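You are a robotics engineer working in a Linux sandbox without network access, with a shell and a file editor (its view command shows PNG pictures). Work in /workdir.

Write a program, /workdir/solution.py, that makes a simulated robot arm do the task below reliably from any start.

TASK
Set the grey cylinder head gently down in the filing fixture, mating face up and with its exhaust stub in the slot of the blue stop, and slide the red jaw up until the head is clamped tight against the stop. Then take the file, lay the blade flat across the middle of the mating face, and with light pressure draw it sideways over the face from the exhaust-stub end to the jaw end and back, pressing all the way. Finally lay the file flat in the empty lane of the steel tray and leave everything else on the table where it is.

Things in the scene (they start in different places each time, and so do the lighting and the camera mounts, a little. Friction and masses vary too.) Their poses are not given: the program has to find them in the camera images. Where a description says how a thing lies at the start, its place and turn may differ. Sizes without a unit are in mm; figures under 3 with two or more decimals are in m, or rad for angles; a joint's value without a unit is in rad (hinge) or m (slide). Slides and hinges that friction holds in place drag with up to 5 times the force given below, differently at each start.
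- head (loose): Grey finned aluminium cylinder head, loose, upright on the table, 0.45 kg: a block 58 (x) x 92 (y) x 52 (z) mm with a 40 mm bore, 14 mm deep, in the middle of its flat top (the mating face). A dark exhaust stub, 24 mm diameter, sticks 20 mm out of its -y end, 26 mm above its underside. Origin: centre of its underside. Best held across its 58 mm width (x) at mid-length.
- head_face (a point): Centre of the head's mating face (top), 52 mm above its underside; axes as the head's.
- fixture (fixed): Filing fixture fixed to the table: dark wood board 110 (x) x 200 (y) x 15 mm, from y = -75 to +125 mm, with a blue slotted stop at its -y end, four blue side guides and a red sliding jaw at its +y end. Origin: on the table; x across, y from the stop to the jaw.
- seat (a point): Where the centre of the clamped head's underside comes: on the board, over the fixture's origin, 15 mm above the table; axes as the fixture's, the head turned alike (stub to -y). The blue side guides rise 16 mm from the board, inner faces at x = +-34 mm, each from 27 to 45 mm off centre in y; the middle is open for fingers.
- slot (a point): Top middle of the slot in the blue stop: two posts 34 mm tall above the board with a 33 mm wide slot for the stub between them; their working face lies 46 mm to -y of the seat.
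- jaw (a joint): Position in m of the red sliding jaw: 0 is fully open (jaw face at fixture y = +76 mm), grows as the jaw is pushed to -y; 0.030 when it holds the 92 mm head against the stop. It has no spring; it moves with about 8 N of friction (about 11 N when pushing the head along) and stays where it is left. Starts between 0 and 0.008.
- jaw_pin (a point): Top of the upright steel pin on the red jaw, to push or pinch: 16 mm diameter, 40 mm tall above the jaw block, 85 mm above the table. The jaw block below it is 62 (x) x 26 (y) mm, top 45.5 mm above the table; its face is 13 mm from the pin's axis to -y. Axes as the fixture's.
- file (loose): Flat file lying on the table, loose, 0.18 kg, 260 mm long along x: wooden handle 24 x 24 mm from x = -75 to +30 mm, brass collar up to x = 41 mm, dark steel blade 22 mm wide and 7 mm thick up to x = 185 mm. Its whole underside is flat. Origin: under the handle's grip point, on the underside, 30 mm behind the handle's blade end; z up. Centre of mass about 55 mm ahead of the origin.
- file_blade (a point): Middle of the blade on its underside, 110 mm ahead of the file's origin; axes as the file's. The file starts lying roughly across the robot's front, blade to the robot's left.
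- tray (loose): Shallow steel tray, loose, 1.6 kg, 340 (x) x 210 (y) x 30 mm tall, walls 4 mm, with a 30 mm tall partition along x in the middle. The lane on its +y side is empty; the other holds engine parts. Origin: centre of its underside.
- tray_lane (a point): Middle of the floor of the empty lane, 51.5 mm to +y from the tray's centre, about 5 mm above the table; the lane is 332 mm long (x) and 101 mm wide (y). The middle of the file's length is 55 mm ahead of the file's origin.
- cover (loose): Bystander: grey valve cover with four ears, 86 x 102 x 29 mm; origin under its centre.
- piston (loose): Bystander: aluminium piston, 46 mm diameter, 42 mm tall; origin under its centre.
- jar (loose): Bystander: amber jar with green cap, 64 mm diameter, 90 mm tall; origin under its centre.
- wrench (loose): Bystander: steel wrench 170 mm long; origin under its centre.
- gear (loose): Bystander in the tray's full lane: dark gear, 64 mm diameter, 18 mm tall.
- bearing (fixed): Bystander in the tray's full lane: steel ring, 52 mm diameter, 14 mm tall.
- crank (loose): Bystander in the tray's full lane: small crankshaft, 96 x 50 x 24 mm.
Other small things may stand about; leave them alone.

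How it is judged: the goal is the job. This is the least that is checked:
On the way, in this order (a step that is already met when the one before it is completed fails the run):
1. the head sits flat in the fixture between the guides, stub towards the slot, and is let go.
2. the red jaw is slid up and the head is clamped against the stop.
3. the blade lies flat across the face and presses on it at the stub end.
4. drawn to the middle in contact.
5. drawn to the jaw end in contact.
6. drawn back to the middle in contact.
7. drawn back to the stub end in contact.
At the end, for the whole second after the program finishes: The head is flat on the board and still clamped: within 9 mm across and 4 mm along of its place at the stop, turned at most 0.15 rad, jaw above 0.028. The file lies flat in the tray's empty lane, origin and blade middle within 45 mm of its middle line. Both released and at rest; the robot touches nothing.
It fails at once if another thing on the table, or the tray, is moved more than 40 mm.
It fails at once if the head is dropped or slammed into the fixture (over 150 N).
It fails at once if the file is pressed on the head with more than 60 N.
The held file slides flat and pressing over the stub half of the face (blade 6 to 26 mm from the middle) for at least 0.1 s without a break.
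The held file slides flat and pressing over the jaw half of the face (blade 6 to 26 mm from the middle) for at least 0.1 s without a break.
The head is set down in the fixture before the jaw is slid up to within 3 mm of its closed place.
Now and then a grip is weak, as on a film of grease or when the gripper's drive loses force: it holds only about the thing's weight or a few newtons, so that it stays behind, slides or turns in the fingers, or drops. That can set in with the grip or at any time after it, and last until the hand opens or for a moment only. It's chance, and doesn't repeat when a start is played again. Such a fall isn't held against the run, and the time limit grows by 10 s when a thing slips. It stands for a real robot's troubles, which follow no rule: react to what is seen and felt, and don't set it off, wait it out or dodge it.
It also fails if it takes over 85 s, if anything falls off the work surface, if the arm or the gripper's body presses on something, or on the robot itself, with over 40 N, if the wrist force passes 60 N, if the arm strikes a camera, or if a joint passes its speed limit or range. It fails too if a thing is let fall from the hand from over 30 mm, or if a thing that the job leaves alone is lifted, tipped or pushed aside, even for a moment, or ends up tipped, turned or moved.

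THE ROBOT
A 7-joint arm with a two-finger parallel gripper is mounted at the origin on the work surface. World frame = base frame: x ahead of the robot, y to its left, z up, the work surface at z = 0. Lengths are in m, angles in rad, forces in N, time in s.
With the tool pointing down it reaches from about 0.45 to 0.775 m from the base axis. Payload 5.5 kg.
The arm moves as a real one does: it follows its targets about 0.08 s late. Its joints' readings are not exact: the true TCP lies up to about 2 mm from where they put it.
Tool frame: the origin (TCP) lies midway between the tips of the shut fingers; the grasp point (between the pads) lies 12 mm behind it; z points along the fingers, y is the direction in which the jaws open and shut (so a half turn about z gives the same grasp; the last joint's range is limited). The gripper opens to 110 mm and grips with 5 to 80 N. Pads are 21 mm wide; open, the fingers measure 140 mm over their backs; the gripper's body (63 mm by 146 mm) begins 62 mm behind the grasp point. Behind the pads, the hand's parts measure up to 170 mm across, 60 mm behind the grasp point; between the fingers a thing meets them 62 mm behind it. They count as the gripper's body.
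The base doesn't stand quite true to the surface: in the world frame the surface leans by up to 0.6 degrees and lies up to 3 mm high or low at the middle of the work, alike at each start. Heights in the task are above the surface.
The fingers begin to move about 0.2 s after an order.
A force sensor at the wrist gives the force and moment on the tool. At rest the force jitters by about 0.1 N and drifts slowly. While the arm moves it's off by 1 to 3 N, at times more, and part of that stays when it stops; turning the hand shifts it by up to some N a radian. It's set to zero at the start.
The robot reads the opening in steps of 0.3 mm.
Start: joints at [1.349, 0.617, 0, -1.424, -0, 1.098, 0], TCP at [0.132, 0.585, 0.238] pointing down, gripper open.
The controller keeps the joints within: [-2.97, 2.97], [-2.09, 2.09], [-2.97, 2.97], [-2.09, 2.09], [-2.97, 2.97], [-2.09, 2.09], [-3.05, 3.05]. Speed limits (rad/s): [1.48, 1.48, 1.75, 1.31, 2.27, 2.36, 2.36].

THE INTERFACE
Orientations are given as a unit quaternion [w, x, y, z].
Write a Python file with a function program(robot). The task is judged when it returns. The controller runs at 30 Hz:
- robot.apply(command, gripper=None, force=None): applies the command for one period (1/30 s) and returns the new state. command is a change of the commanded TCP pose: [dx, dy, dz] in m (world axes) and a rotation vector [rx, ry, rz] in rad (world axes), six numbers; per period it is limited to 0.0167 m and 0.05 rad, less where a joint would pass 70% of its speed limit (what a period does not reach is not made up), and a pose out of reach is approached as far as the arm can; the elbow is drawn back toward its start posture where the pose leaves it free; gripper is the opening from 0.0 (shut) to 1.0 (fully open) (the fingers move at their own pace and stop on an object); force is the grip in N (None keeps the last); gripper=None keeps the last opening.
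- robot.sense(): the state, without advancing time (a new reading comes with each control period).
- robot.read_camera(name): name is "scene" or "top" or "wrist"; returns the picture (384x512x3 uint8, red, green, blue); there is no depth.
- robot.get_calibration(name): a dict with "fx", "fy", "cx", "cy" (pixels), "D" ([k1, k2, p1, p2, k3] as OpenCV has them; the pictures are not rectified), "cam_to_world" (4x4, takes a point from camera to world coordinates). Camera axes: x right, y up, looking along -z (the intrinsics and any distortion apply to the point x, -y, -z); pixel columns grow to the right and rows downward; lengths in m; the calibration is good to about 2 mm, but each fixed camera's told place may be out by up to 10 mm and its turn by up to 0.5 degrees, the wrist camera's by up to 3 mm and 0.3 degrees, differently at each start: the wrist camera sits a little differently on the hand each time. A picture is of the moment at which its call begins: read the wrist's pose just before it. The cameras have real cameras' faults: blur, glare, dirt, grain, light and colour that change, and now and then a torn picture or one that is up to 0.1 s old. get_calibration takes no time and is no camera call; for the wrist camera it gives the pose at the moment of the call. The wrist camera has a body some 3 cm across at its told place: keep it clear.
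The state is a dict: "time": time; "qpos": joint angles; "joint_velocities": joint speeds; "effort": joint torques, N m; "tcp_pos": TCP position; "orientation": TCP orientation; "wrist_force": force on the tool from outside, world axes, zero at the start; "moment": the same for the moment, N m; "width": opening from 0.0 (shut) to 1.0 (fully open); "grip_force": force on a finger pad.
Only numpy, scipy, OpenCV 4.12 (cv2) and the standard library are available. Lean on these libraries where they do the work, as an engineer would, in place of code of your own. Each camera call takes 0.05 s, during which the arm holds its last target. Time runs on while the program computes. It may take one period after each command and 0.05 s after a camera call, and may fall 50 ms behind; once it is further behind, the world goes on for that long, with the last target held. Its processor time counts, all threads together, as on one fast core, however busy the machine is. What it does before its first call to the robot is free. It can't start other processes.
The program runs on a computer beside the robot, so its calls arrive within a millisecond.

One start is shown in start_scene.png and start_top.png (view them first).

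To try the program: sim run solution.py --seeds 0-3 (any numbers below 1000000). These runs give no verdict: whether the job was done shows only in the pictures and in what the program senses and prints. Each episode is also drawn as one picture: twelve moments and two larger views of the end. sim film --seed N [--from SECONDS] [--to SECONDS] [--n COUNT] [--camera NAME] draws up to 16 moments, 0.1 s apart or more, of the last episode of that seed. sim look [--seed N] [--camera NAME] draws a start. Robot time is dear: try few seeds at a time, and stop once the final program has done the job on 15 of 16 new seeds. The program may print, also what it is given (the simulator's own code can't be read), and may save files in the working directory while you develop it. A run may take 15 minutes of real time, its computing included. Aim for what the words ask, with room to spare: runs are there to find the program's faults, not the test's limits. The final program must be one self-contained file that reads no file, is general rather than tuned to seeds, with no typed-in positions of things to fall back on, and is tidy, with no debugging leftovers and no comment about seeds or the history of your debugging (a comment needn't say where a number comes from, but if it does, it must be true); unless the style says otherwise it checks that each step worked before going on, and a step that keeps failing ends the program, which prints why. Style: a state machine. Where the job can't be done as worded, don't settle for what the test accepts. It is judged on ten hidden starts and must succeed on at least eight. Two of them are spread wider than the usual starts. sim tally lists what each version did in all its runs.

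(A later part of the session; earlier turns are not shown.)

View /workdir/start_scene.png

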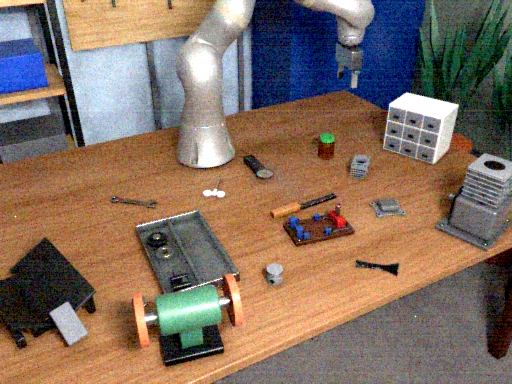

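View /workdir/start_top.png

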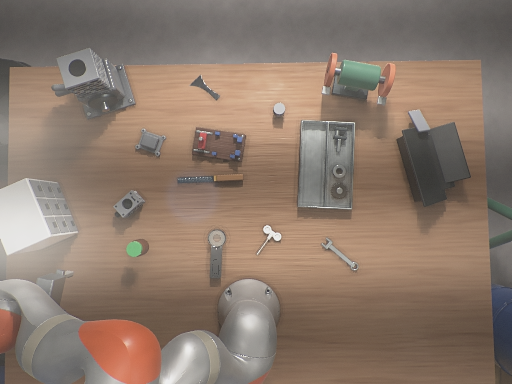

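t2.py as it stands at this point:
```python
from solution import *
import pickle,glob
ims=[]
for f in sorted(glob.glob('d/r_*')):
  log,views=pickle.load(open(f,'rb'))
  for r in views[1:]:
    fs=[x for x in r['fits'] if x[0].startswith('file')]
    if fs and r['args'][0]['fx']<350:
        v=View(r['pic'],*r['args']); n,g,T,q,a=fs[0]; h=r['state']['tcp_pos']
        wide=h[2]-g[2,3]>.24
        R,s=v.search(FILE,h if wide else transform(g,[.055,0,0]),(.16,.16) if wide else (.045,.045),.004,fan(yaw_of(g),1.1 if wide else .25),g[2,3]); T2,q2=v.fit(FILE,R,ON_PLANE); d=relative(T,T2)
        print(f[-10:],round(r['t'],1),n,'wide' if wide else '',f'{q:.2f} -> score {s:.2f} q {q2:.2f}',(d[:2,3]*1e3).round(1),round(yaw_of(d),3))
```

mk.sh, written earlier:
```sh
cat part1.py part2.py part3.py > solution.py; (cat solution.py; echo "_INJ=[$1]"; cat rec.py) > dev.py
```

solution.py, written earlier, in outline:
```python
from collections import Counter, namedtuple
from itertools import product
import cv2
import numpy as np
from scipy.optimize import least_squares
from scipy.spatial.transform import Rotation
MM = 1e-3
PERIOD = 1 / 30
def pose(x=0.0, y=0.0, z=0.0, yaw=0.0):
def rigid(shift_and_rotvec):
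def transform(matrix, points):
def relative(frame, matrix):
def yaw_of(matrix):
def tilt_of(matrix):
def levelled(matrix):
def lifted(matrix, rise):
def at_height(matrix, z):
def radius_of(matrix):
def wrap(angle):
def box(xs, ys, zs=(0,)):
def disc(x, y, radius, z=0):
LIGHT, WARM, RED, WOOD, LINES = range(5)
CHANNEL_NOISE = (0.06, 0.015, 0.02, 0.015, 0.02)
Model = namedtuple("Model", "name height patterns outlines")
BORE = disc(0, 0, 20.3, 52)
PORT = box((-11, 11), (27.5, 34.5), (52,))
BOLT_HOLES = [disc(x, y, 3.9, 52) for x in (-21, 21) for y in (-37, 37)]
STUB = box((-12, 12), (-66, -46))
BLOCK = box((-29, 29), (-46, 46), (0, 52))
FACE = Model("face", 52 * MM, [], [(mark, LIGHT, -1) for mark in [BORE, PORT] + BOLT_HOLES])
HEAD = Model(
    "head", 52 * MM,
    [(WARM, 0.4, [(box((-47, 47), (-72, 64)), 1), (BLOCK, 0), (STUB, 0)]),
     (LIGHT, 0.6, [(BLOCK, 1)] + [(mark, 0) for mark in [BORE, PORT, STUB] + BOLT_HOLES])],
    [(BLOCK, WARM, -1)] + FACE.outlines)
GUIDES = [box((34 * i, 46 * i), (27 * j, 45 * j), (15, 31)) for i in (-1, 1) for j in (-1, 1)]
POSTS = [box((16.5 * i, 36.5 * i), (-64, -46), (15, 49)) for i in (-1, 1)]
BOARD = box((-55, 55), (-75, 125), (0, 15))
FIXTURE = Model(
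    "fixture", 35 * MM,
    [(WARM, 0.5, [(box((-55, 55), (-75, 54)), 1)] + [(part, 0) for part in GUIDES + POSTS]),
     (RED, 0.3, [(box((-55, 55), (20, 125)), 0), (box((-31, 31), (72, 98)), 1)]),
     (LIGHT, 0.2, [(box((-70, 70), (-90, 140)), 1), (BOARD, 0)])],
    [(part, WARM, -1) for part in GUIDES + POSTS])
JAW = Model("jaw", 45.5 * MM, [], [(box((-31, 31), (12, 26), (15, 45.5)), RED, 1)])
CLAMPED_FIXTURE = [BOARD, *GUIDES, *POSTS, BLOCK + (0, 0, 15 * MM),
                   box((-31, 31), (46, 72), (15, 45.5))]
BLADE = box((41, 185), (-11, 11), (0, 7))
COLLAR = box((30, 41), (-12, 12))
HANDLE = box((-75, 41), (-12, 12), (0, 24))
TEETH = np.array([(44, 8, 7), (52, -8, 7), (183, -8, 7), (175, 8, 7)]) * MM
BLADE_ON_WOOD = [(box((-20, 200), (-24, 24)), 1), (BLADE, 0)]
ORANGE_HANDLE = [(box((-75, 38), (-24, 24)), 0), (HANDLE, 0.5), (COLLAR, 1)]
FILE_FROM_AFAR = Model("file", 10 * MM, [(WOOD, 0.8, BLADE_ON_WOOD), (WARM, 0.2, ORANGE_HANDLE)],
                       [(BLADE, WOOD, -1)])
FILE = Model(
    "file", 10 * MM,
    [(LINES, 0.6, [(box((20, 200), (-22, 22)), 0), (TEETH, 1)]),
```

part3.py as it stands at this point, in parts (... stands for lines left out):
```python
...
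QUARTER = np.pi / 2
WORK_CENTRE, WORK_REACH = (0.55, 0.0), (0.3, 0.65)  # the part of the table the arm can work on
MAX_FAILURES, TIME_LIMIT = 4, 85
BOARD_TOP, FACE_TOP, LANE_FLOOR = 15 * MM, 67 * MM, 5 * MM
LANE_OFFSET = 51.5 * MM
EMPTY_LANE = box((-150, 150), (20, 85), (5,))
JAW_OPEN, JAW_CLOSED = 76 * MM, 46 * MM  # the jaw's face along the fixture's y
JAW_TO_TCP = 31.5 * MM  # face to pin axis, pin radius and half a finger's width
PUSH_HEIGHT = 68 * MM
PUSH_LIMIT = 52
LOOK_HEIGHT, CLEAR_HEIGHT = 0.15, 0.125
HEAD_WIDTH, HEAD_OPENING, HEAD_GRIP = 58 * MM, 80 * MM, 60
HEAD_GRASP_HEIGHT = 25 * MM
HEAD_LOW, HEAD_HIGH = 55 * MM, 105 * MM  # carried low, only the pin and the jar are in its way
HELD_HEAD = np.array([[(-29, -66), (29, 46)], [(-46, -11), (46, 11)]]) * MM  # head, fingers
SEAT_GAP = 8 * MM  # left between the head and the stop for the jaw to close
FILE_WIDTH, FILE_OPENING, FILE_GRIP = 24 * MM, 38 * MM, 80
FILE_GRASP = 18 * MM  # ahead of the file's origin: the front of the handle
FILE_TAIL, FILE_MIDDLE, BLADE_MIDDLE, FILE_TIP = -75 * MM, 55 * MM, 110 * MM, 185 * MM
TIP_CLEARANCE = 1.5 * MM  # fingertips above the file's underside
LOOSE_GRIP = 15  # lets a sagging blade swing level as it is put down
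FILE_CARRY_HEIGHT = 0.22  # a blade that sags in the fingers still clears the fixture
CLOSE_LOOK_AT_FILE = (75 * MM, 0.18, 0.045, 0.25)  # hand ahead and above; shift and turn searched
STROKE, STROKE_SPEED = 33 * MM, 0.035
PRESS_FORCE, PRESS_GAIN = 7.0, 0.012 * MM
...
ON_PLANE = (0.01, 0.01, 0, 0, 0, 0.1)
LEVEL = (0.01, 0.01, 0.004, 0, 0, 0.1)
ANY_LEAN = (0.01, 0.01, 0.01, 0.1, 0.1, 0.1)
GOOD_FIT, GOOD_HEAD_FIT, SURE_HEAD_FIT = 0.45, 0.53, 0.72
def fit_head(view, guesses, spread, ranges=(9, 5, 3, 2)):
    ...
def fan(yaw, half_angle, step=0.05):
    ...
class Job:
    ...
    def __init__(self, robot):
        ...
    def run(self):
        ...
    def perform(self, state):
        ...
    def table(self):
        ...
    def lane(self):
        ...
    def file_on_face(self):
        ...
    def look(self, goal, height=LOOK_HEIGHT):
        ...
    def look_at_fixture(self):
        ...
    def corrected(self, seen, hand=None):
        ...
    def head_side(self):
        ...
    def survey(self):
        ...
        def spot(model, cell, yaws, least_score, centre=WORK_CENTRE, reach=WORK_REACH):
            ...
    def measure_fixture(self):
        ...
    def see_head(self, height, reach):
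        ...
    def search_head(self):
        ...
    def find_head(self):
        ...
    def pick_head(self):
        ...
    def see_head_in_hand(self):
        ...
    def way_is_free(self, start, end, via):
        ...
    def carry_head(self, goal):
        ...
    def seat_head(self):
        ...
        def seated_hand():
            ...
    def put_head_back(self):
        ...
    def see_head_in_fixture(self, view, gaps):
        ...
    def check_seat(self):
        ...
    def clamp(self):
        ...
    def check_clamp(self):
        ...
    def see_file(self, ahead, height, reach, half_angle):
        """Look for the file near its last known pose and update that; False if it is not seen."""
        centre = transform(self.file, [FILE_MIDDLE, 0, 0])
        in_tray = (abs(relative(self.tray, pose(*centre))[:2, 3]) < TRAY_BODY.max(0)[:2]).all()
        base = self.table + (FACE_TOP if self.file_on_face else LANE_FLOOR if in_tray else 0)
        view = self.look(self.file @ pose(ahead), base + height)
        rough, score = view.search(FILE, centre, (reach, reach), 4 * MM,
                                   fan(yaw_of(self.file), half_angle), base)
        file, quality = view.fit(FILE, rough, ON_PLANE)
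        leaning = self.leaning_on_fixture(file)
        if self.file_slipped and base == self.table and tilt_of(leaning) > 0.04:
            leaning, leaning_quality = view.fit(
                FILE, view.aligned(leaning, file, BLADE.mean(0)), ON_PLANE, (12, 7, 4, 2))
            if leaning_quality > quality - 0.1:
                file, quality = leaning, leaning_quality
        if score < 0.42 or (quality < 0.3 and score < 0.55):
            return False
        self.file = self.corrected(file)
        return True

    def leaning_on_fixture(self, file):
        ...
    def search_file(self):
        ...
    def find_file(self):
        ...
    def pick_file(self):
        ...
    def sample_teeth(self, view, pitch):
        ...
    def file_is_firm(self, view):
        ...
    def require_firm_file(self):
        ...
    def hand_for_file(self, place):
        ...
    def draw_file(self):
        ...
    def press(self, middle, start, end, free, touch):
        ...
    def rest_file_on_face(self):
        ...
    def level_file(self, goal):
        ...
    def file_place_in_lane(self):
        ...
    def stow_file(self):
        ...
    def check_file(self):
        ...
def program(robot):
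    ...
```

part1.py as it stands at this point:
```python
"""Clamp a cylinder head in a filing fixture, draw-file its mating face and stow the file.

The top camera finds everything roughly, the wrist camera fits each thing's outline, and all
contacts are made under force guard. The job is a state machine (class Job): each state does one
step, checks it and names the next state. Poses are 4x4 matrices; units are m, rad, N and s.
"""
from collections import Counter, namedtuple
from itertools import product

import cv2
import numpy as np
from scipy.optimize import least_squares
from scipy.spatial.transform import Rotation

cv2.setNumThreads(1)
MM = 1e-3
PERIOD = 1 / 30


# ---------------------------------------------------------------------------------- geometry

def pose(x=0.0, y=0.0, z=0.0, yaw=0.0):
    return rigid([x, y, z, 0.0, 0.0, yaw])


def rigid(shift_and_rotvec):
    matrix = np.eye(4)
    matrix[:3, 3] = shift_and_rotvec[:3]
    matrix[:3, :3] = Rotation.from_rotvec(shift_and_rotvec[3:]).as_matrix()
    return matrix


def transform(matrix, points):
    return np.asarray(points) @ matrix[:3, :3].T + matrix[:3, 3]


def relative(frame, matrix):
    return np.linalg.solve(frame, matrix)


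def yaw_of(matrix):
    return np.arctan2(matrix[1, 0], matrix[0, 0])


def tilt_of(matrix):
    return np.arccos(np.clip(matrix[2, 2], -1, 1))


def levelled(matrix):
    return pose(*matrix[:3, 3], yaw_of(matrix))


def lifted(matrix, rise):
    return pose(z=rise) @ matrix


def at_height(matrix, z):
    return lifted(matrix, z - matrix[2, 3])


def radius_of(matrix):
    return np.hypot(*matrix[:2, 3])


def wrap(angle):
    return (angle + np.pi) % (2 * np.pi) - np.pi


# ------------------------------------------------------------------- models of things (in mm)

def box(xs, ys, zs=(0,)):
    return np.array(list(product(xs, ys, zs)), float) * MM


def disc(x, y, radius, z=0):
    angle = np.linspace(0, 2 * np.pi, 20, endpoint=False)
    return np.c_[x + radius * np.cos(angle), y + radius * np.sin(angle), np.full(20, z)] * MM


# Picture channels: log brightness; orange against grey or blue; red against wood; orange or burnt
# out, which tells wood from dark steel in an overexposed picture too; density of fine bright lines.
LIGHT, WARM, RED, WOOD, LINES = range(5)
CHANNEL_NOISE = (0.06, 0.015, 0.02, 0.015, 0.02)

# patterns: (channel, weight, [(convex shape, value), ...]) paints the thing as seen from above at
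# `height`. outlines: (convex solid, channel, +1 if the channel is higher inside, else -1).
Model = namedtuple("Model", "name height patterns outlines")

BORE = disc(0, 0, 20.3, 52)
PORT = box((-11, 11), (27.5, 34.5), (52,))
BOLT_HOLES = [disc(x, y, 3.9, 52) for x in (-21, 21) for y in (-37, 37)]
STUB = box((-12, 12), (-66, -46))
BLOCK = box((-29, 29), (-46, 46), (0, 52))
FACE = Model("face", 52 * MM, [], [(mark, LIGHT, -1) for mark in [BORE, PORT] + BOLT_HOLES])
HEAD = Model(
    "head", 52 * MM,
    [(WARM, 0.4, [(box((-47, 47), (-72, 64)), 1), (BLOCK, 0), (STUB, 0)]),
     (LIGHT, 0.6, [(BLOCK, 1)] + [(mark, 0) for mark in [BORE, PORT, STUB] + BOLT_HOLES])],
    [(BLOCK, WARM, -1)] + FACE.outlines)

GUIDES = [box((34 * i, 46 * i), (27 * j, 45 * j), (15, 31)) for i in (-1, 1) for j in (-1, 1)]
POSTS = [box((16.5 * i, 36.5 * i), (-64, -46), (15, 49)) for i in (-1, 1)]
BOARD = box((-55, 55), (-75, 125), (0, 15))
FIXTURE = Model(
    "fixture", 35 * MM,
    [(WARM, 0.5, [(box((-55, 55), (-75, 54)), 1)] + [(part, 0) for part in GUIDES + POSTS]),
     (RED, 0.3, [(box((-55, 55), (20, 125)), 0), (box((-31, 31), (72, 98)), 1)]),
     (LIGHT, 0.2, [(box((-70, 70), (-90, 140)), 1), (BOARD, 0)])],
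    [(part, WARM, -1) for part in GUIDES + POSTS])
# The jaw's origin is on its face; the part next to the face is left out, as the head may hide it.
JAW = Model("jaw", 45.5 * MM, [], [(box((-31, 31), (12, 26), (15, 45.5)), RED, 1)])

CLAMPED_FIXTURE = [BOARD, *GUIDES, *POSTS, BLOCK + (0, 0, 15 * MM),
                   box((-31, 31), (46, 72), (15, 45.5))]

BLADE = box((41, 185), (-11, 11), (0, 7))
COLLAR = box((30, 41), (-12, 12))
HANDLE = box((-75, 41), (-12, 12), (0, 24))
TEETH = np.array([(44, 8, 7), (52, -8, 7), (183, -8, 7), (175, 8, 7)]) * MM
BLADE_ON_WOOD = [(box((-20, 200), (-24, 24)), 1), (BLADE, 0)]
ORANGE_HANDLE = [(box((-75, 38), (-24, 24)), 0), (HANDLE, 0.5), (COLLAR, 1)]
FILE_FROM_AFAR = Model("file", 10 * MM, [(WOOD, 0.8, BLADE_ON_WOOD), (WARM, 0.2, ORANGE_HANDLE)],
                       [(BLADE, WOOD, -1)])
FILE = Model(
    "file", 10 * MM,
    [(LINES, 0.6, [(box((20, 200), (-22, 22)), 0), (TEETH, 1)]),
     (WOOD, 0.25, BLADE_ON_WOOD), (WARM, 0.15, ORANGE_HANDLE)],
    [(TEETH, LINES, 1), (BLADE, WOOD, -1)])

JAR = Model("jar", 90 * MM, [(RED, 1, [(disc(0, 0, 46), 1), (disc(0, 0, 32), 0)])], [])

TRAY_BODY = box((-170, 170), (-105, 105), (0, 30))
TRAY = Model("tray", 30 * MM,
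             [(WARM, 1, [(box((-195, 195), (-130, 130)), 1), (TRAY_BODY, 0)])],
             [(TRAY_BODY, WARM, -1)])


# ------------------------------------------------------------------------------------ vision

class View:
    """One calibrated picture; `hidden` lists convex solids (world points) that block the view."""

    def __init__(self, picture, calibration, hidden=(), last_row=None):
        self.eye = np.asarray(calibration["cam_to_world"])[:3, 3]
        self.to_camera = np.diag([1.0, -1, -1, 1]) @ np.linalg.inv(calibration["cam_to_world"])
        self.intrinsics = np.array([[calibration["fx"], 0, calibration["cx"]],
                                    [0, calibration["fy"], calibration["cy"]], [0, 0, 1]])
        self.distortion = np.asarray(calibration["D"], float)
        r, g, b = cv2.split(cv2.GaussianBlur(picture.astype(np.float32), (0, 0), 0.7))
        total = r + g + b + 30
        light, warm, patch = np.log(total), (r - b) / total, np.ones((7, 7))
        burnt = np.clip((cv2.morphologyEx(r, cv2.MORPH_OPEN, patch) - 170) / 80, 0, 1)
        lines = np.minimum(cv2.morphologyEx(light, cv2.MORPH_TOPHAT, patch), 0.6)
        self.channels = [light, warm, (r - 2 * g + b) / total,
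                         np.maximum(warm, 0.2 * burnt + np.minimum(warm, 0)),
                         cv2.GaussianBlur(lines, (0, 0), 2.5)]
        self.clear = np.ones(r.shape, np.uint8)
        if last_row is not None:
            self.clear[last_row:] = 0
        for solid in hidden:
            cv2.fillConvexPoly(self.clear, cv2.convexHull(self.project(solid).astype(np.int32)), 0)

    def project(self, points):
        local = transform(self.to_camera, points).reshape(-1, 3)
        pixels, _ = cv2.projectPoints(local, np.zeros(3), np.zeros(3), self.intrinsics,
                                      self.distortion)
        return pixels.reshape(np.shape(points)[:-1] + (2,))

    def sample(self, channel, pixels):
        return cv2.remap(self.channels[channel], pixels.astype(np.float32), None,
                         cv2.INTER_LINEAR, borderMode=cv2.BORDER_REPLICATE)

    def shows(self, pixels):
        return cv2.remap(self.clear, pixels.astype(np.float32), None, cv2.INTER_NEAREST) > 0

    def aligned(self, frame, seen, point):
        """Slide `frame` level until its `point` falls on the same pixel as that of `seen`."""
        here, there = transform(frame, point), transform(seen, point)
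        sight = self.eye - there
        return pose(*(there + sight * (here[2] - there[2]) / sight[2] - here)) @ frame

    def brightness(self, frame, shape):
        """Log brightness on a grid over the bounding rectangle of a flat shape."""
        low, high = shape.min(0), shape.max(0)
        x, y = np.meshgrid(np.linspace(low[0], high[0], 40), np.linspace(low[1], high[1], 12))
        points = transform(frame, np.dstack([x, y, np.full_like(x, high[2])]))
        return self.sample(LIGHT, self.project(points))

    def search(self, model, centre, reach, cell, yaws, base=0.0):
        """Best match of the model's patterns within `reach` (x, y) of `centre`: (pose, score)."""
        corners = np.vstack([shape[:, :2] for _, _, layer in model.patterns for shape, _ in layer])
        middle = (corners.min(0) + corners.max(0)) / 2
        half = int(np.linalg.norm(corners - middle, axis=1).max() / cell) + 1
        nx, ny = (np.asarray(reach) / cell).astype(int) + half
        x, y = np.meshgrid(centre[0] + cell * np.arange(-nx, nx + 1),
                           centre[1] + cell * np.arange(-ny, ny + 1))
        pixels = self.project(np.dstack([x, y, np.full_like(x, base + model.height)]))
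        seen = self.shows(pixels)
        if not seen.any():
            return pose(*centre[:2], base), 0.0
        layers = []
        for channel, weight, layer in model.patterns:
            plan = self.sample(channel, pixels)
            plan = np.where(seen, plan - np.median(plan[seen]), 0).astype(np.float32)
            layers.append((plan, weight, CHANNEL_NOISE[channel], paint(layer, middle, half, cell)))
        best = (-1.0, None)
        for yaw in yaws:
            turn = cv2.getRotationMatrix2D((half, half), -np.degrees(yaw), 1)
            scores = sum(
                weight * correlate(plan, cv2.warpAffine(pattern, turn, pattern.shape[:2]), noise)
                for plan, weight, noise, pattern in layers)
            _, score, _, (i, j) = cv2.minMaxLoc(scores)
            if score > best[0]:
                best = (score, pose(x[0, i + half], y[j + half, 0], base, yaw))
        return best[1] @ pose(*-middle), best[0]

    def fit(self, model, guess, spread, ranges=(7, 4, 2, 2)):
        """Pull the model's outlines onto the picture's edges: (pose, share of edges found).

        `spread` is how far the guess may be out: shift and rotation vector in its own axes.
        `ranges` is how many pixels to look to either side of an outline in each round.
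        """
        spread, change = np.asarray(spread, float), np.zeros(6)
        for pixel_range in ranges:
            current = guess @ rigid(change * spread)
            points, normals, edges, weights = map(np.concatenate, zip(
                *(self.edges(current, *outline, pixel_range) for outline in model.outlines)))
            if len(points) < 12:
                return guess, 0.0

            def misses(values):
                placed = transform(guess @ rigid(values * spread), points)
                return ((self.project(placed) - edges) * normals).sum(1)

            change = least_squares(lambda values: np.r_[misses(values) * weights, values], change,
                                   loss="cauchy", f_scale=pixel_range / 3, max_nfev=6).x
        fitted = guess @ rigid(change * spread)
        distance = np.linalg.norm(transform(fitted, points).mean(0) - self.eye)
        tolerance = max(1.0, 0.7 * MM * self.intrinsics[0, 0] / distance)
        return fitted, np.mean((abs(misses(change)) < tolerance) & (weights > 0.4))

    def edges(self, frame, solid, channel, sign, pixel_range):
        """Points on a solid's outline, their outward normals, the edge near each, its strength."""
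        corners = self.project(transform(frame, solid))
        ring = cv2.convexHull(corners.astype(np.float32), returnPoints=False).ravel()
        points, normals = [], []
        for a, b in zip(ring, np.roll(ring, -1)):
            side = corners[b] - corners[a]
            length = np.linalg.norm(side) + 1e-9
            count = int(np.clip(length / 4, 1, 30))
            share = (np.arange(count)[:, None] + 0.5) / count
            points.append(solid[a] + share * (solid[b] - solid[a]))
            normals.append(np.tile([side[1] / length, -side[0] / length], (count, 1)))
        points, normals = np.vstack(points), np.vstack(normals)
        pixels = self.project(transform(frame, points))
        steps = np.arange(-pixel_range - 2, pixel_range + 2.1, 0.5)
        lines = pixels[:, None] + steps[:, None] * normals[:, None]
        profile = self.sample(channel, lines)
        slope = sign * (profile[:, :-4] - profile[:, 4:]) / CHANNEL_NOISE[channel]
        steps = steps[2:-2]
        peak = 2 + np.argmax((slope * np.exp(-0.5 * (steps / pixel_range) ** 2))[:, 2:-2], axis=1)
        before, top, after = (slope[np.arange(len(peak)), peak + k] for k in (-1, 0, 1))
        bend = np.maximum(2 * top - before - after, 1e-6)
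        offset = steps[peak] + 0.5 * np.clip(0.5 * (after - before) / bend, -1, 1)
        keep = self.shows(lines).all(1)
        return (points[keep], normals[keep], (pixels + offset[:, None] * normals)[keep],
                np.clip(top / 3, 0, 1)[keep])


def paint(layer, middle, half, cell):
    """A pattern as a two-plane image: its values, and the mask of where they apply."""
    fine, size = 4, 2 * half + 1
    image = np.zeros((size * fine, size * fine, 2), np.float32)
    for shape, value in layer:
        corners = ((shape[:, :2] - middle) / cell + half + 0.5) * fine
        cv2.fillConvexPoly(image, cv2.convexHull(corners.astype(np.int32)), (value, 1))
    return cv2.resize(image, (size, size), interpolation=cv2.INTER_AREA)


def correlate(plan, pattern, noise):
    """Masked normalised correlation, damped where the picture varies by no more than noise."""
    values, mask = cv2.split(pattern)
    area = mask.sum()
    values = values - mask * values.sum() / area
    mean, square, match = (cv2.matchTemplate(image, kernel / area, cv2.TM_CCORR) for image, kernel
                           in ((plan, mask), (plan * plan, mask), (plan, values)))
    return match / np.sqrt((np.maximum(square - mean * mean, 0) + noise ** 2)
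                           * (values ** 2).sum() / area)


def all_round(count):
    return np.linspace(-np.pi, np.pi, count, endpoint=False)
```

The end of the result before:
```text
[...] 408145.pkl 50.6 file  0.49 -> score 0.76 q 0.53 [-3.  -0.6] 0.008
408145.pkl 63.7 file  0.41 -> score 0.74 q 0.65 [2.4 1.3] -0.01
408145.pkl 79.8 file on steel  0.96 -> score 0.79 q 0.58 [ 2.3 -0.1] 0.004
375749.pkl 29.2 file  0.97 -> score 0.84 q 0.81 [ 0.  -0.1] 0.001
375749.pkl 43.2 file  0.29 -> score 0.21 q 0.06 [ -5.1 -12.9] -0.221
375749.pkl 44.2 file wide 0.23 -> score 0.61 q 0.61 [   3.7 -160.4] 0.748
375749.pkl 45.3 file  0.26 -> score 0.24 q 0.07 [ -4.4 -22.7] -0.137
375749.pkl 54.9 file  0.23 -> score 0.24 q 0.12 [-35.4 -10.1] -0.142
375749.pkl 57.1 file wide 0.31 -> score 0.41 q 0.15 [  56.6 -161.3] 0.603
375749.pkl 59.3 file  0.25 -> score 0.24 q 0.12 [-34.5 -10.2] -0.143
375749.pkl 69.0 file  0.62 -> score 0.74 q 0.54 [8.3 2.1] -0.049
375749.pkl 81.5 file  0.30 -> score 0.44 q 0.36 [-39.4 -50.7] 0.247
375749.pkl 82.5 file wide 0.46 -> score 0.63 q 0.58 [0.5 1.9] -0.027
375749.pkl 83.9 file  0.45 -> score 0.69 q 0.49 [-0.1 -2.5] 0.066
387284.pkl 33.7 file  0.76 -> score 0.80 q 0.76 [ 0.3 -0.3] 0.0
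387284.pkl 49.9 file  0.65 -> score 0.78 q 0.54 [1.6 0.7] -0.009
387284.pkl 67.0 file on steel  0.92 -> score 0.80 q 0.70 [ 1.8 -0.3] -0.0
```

```bash
cd /workdir; python3 - <<'E'
s=open('part3.py').read()
s=s.replace("if score < 0.42 or (quality < 0.3 and score < 0.55):","if (score + quality) / 2 < GOOD_FIT:")
open('part3.py','w').write(s)
s=open('part1.py').read()
s=s.replace("[(44, 8, 7), (52, -8, 7), (183, -8, 7), (175, 8, 7)]","[(46, 8, 7), (54, -8, 7), (184, -8, 7), (177, 8, 7)]")
open('part1.py','w').write(s)
E
sh mk.sh "('draw_file',8,1,.4)"; sim run dev.py --seeds 13; python3 show.py $(ls -t d/r_* | head -1); sh mk.sh; sim run dev.py --seeds 99,121,122
```

View /workdir/m.png

```text
seed 13: ran (73.33 s, 1.49 s of it while the program computed)
  peaks (forces smoothed over 0.04 s; joint_speed as a share of its limit): {'wrist_N': 31.14, 'joint_speed': 0.7}
  printed:
    d/r_1799219372_405960.pkl
    INJECT 38.04 1 0.4
    38.2 s, draw_file: the blade did not keep pressing
    38.8 s, rest_file_on_face: the file slipped out of the hand
    Job done.
    survey@0.0 [0.87] [0.65] [0.81] [0.92] [0.92] measure_fixture@0.0 [0.68] find_head@4.9 [0.85] pick_head@7.2 seat_head@9.7 check_seat@16.5 clamp@17.6 check_clamp@22.2 find_file@23.5 [0.82] pick_file@25.6 draw_file@30.0 rest_file_on_face@38.2 search_file@38.8 [0.74] find_file@40.2 [0.75] pick_file@41.6 rest_file_on_face@46.3 find_file@50.2 [0.71] pick_file@51.6 draw_file@54.5 stow_file@62.3 check_file@68.0 [0.83] check_clamp@69.4
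    head:0.98 fixt:0.94 file:1.00 tray:0.86 fixt:0.81 head:0.93 face:0.92 head:0.81 face:0.81 head:0.76 face:0.76 head:0.80 face:0.94 head:0.75 head:0.75 face:0.91 head:0.72 jaw:0.40 file:0.94 file:0.59 file:0.69 file:0.46 file:0.61 file:0.75 tray:0.80 file:0.86 head:0.77 face:0.91 head:0.77 jaw:0.45
seed 13 drawn, picture: /workdir/pics/film_18_13.png
1 run
seed 99: ran (59.43 s, 1.28 s of it while the program computed)
  peaks (forces smoothed over 0.04 s; joint_speed as a share of its limit): {'wrist_N': 39.61, 'joint_speed': 0.56}
  printed:
    d/r_1799219438_403143.pkl
    11.6 s, pick_head: the head did not come up with the hand
    Job done.
    survey@0.0 [0.86] [0.77] [0.87] [0.91] [1.01] measure_fixture@0.0 [0.66] find_head@4.3 [0.83] pick_head@6.7 find_head@11.6 [0.83] pick_head@12.8 seat_head@17.3 check_seat@25.1 clamp@26.3 check_clamp@30.8 find_file@32.1 [0.84] pick_file@33.3 draw_file@37.8 stow_file@49.7 check_file@56.4 [0.80]
    head:0.97 fixt:0.86 file:0.95 tray:1.00 fixt:0.69 head:0.88 face:0.92 head:0.47 face:0.26 head:0.92 face:0.87 head:0.89 face:0.89 head:0.85 face:0.75 head:0.79 face:0.73 head:0.71 face:0.92 head:0.71 head:0.68 face:0.91 head:0.71 jaw:0.55 file:0.80 tray:1.00 file:0.74
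seed 121: ran (59.59 s, 1.04 s of it while the program computed)
  peaks (forces smoothed over 0.04 s; joint_speed as a share of its limit): {'wrist_N': 35.22, 'joint_speed': 0.49}
  printed:
    d/r_1799219438_378869.pkl
    Job done.
    survey@0.0 [0.87] [0.74] [0.84] [0.91] [1.00] measure_fixture@0.0 [0.72] find_head@4.5 [0.89] pick_head@9.2 seat_head@12.7 check_seat@23.2 clamp@24.3 check_clamp@28.6 find_file@29.8 [0.85] pick_file@34.0 draw_file@38.8 stow_file@50.5 check_file@56.6 [0.80]
    head:0.93 fixt:0.94 file:0.91 tray:1.00 fixt:0.75 head:0.87 face:0.86 head:0.83 face:0.99 head:0.75 face:0.99 head:0.73 face:0.95 head:0.74 head:0.76 face:0.92 head:0.75 jaw:0.40 file:0.74 tray:0.98 file:0.54
seed 122: ran (43.74 s, 1.01 s of it while the program computed)
  peaks (forces smoothed over 0.04 s; joint_speed as a share of its limit): {'wrist_N': 30.16, 'joint_speed': 0.47}
  printed:
    d/r_1799219438_374296.pkl
    25.3 s, check_clamp: the jaw does not hold the head against the stop
    31.0 s, check_clamp: the jaw does not hold the head against the stop
    36.6 s, check_clamp: the jaw does not hold the head against the stop
    42.2 s, check_clamp: the jaw does not hold the head against the stop
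    Giving up: check_clamp keeps failing.
    survey@0.0 [0.77] [0.68] [0.84] [0.91] [0.96] measure_fixture@0.0 [0.71] find_head@4.9 [0.88] pick_head@7.3 seat_head@9.8 check_seat@18.2 clamp@19.8 check_clamp@24.1 clamp@25.3 check_clamp@29.8 clamp@31.0 check_clamp@35.4 clamp@36.6 check_clamp@41.0
    head:0.89 fixt:0.94 file:1.00 tray:1.00 fixt:0.73 head:0.92 face:0.90 head:0.88 face:1.00 head:0.74 face:0.99 head:0.78 face:0.95 head:0.78 head:0.78 face:0.98 head:0.78 jaw:0.41 head:0.78 face:0.98 head:0.76 jaw:0.41 head:0.76 face:0.95 head:0.76 jaw:0.41 head:0.77 face:0.98 head:0.78 jaw:0.35
seed 99 drawn, picture: /workdir/pics/film_21_99.png
seed 121 drawn, picture: /workdir/pics/film_21_121.png
seed 122 drawn, picture: /workdir/pics/film_21_122.png
3 run
```

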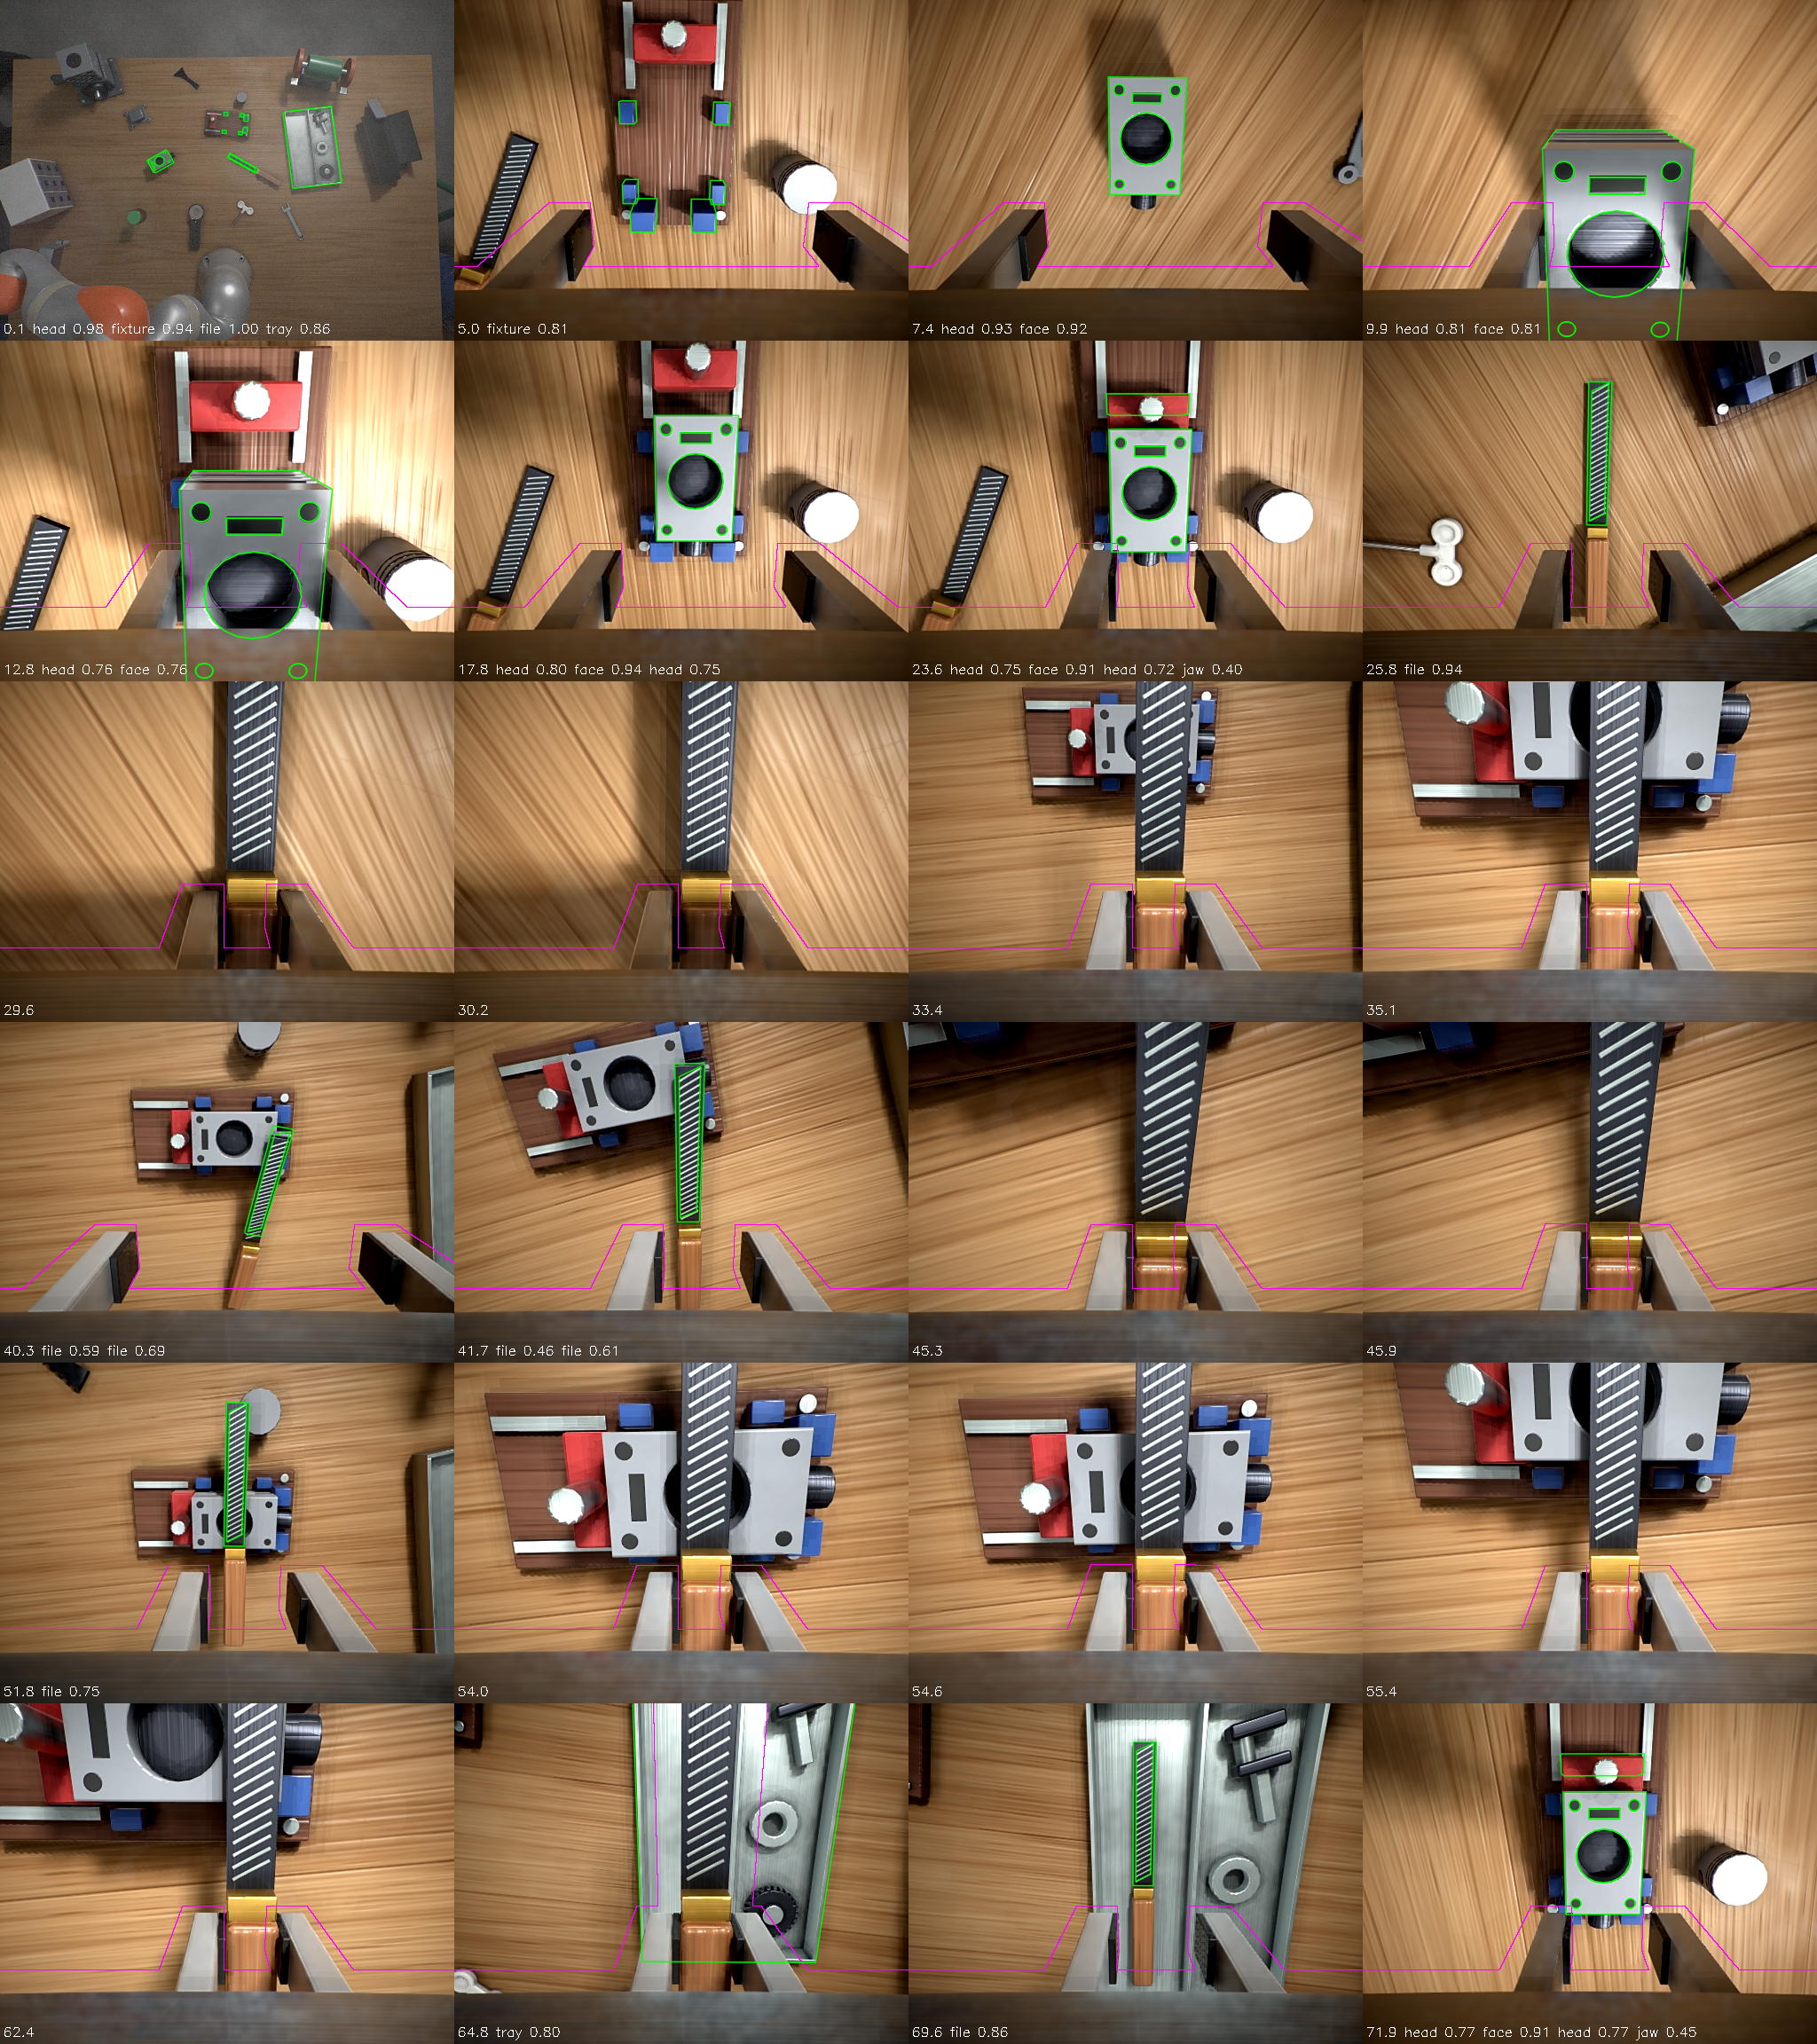

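```bash
cd /workdir; cat > t2.py <<'E'
from solution import *
import pickle,glob
np.set_printoptions(precision=1,suppress=True,linewidth=200)
ims=[]
for f in sorted(glob.glob('d/r_*'))[1:]:
  log,views=pickle.load(open(f,'rb'))
  for r in views[1:]:
    js=[x for x in r['fits'] if x[0]=='jaw']
    if js:
        n,g,T,q,a=js[0]; fx=g@pose(0,-.046); h=r['fits'][0][2]
        L=[s for c,k,s in log if r['t']-4<s['time']<r['t']]; F=np.array([np.linalg.norm(s['wrist_force']-L[-1]['wrist_force']) for s in L]); s=L[F.argmax()]
        side=np.sign(r['args'][0]['cam_to_world'][1,3]-r['state']['tcp_pos'][1])
        print(f[-10:],round(r['t']),side,'jaw',(relative(g,T)[:2,3]*1e3),round(q,2),'head',(relative(fx,h)[:3,3]*1e3),'stall',round(transform(np.linalg.inv(fx),s['tcp_pos'])[1]*1e3-77.5,1),F.max().round())
        if '374296' in f and len(ims)<1 or side<0 and len(ims)<3 and '374296' not in f or '374296' in f and len(ims)<4:
            v=View(r['pic'],*r['args']); im=cv2.resize(r['pic'][...,::-1],None,fx=4,fy=4,interpolation=cv2.INTER_CUBIC)
            p,nn,e,w=v.edges(T,*JAW.outlines[0],2)
            for ee,ww in zip(e,w): cv2.circle(im,tuple(((ee+.5)*4).astype(int)),3,(255,0,0) if ww<.4 else (0,255,0),-1)
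            ims.append(im[400:1250,850:1330])
cv2.imwrite('m.png',np.hstack(ims))
E
python3 t2.py
```

View /workdir/m.png

```text
042.56.pkl 26 -1.0 jaw [ 3.2 -2.1] 0.48 head [ 1.8  0.6 12.4] stall -3.0 34.0
371336.pkl 25 1.0 jaw [ 0.3 -0. ] 0.47 head [-0.1  0.3 15.5] stall -0.8 36.0
381784.pkl 27 -1.0 jaw [-0.2 -0.9] 0.44 head [-1.2  0.3 13.3] stall 0.7 33.0
396386.pkl 27 1.0 jaw [ 0.4 -0.2] 0.55 head [ 0.   0.2 14.3] stall -0.8 34.0
406905.pkl 30 -1.0 jaw [-0.7 -2.2] 0.41 head [-1.3 -0.2 14.2] stall -2.1 34.0
366012.pkl 52 1.0 jaw [-0.8 -0.1] 0.55 head [-0.8  0.3 15.8] stall -0.3 34.0
401273.pkl 33 1.0 jaw [-3.1  0.3] 0.47 head [-0.4  0.4 15.8] stall 0.4 34.0
401273.pkl 71 1.0 jaw [-3.4  0.4] 0.49 head [-0.6  0.5 15.9] stall -539.9 11.0
383851.pkl 24 -1.0 jaw [-0.8 -2.6] 0.36 head [-1.9 -0.1 14.4] stall -1.6 35.0
383851.pkl 69 -1.0 jaw [-0.6 -2.7] 0.33 head [-1.4 -0.1 14.5] stall -474.5 7.0
408145.pkl 26 -1.0 jaw [ 2.4 -2.9] 0.4 head [ 1.5 -0.  12.4] stall -3.4 34.0
375749.pkl 28 1.0 jaw [0.4 0.1] 0.55 head [ 1.6  0.7 16.8] stall 1.3 53.0
387284.pkl 29 -1.0 jaw [ 0.9 -1.1] 0.4 head [ 0.2  0.1 14.4] stall -0.6 34.0
387284.pkl 70 -1.0 jaw [ 1.  -0.9] 0.45 head [ 0.4  0.  14.6] stall -273.1 5.0
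405960.pkl 24 1.0 jaw [ 1.  -0.7] 0.4 head [ 1.9  0.1 15.9] stall -1.1 33.0
405960.pkl 72 1.0 jaw [0.9 1.2] 0.45 head [ 1.7  0.2 15.7] stall -381.6 7.0
374296.pkl 25 -1.0 jaw [0.4 1.6] 0.41 head [-0.9  2.7 15.3] stall 0.4 32.0
374296.pkl 31 -1.0 jaw [0.6 1.7] 0.41 head [-0.9  2.7 15.4] stall 0.3 28.0
374296.pkl 37 -1.0 jaw [0.3 1.6] 0.41 head [-0.9  2.7 15.3] stall 0.3 28.0
374296.pkl 42 -1.0 jaw [7.2 1.4] 0.35 head [-0.9  2.7 15.3] stall 0.3 29.0
378869.pkl 30 -1.0 jaw [-1.9 -2.4] 0.4 head [-1.9 -0.  14.4] stall 0.2 38.0
403143.pkl 32 1.0 jaw [ 1.3 -0.4] 0.55 head [ 1.6  0.2 14.6] stall -1.1 42.0
```

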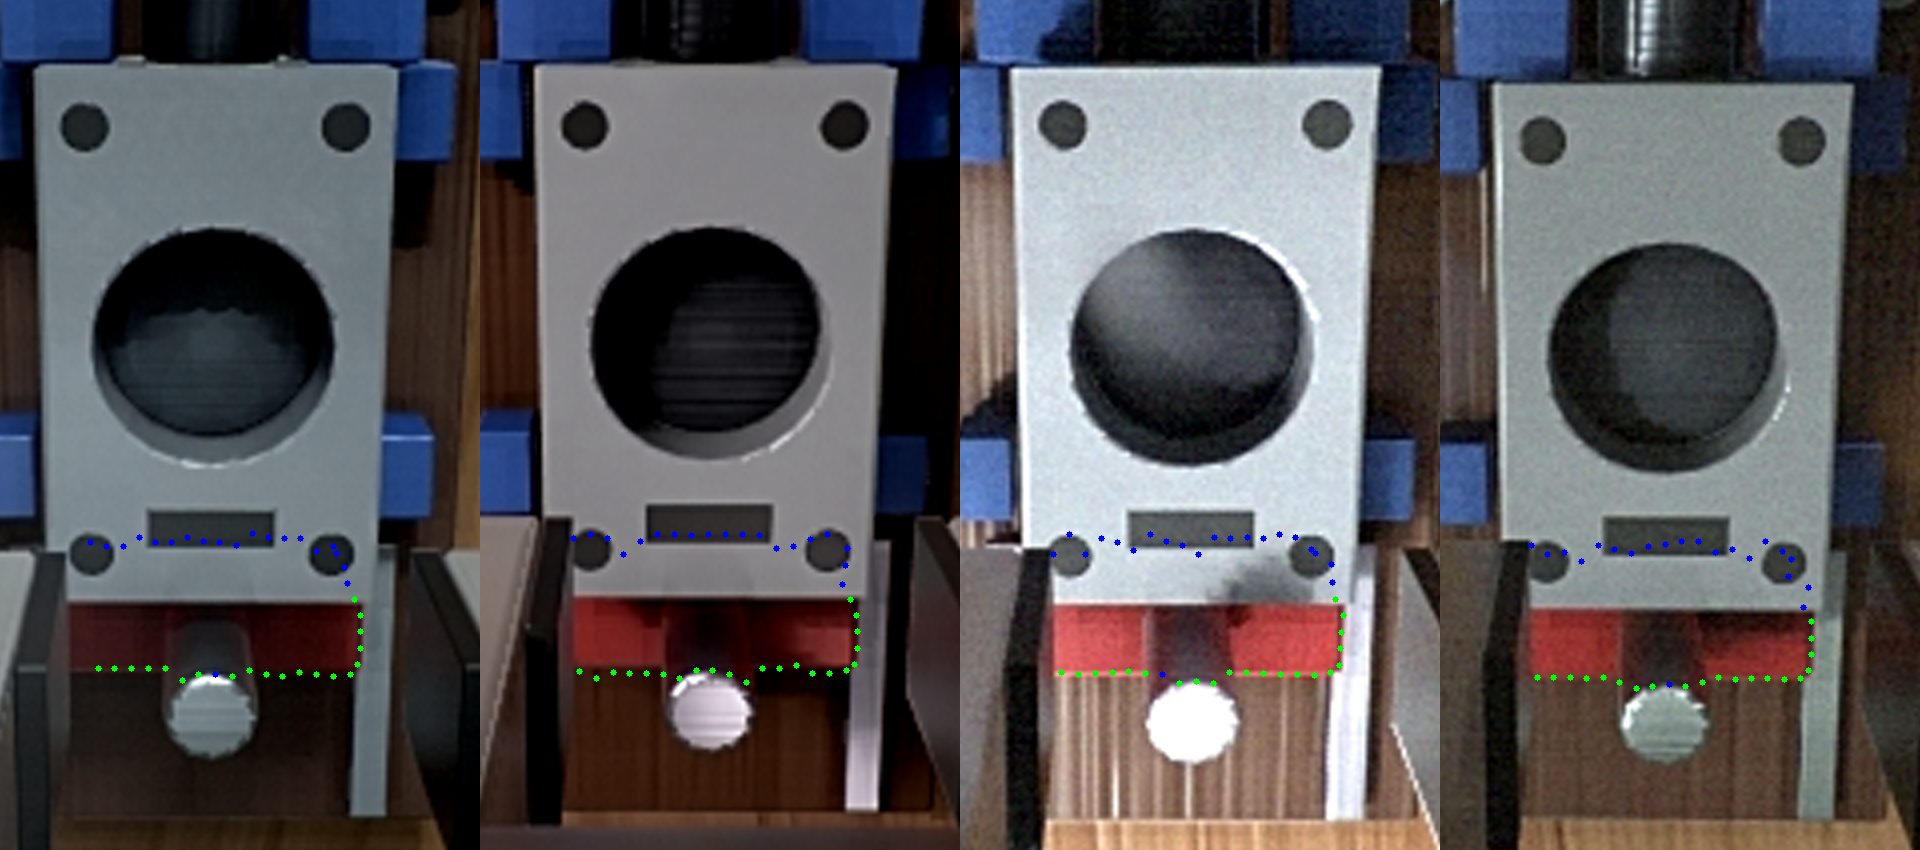

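```bash
cd /workdir; python3 - <<'E'
import pickle,glob,numpy as np
np.set_printoptions(precision=1,suppress=True,linewidth=200)
log,v=pickle.load(open(glob.glob('d/*374296.pkl')[0],'rb'))
print([np.sign(r['args'][0]['cam_to_world'][1,3]-r['state']['tcp_pos'][1]) for r in v[1:7]])
for f,a,b in (('375749',23.2,26.8),('403143',28,31)):
  log,v=pickle.load(open(glob.glob(f'd/*{f}.pkl')[0],'rb')); L=[s for c,k,s in log if a<s['time']<b]
  print(np.array([np.linalg.norm(s['wrist_force']-L[0]['wrist_force']) for s in L])); print(np.array([s['tcp_pos'][1]-L[0]['tcp_pos'][1] for s in L])*1e3)
E
```

```text
[np.float64(1.0), np.float64(1.0), np.float64(1.0), np.float64(-1.0), np.float64(-1.0), np.float64(-1.0)]
[ 0.   0.9  1.5  1.4  1.3  1.4  1.4  1.4  1.3  1.3  1.7  2.6  2.5  2.6  2.7  1.6  1.3  0.9  0.3  0.8  1.4  0.9  1.4  2.7  2.7  2.   1.2  1.2  1.4  1.2  1.2  0.9  1.1  0.9  1.   0.5  0.8  1.2  0.8
  1.3 10.3 11.1 11.2 11.1 10.8 10.2 10.5 10.9 10.5 10.3 10.7 10.6 11.  11.  10.4 11.2 11.2 10.6 10.7 10.5 10.8 10.5 10.3 10.  10.2 10.6 10.7 10.5 10.7 10.9 11.8 12.6 12.4 12.8 12.9 13.4 12.8 13.
 12.9 12.3 12.1 12.1 19.4 21.  24.1 15.8 18.  21.5 32.2 34.7 37.8 40.5 43.2 46.4 49.4 51.5 46.8 33.5 14.6  2.1  3.   1.   0.9  1.   1.8  2.4  2.2  2.2]
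[  0.    0.5   0.6   0.6   0.6   0.6   0.6   0.6   0.6   0.6   0.6   0.6   0.6   0.6   0.6   0.6   0.6   0.6   0.6   0.6   0.6   0.6   0.6   0.6   0.6   0.6   0.6   0.6   0.6   0.6   0.6   0.5   0.3
  -0.1  -0.8  -1.4  -2.2  -2.9  -3.6  -4.3  -5.   -5.2  -5.7  -6.3  -7.   -7.7  -8.4  -9.1  -9.9 -10.6 -11.3 -12.  -12.7 -13.5 -14.2 -14.9 -15.6 -16.3 -17.1 -17.8 -18.5 -19.2 -19.9 -20.7 -21.4 -22.1
 -22.8 -23.5 -24.3 -25.  -25.6 -26.3 -27.  -27.8 -28.5 -29.2 -29.9 -30.6 -31.4 -32.1 -32.7 -33.1 -33.4 -33.4 -33.5 -33.6 -33.7 -33.7 -34.1 -34.1 -34.2 -34.3 -34.3 -34.4 -34.5 -34.5 -34.3 -34.  -33.3
 -32.6 -31.4 -29.6 -28.1 -27.2 -26.8 -26.7 -26.6 -26.6]
[ 0.   0.3  0.6  1.7  1.4  1.1  1.3  1.7  1.7  1.7  1.6  1.4  2.   1.5  1.9  1.7  1.7  2.   1.9  2.1  1.7  1.7  1.6  2.3  2.   1.5  1.7  1.6  1.9 11.5 11.2 10.8 11.2 11.1 11.9 11.9 11.5 11.7 11.7
 11.7 11.8 11.5 11.9 11.8 11.7 11.3 11.9 11.9 11.5 11.8 12.  11.9 12.1 12.7 13.  13.1 13.2 13.1 13.3 13.1 12.6 12.8 12.8 12.8 12.6 12.1 12.3 12.8 12.4 12.7 14.2 20.6 23.9 27.7 31.  34.7 38.1 40.8
 35.9 21.1  1.7  3.1  2.9  2.2  1.8  1.4  1.5  1.7  1.9  1.7]
[  0.   -0.   -0.   -0.   -0.   -0.   -0.   -0.   -0.   -0.   -0.   -0.3  -0.7  -1.3  -2.   -2.7  -3.4  -4.2  -4.9  -5.6  -6.3  -7.1  -7.8  -8.5  -9.2 -10.  -10.7 -11.4 -12.1 -12.5 -13.  -13.6 -14.3
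 -15.  -15.7 -16.4 -17.1 -17.8 -18.6 -19.3 -20.  -20.7 -21.4 -22.2 -22.9 -23.6 -24.3 -25.  -25.8 -26.5 -27.2 -27.9 -28.6 -29.3 -30.  -30.7 -31.5 -32.2 -32.9 -33.5 -33.9 -34.3 -34.6 -34.9 -35.2 -35.5
 -35.8 -36.1 -36.4 -36.7 -37.  -37.1 -37.1 -37.2 -37.3 -37.3 -37.4 -37.5 -37.3 -37.  -36.5 -35.6 -34.1 -32.3 -30.9 -30.1 -29.7 -29.6 -29.6 -29.6]
```

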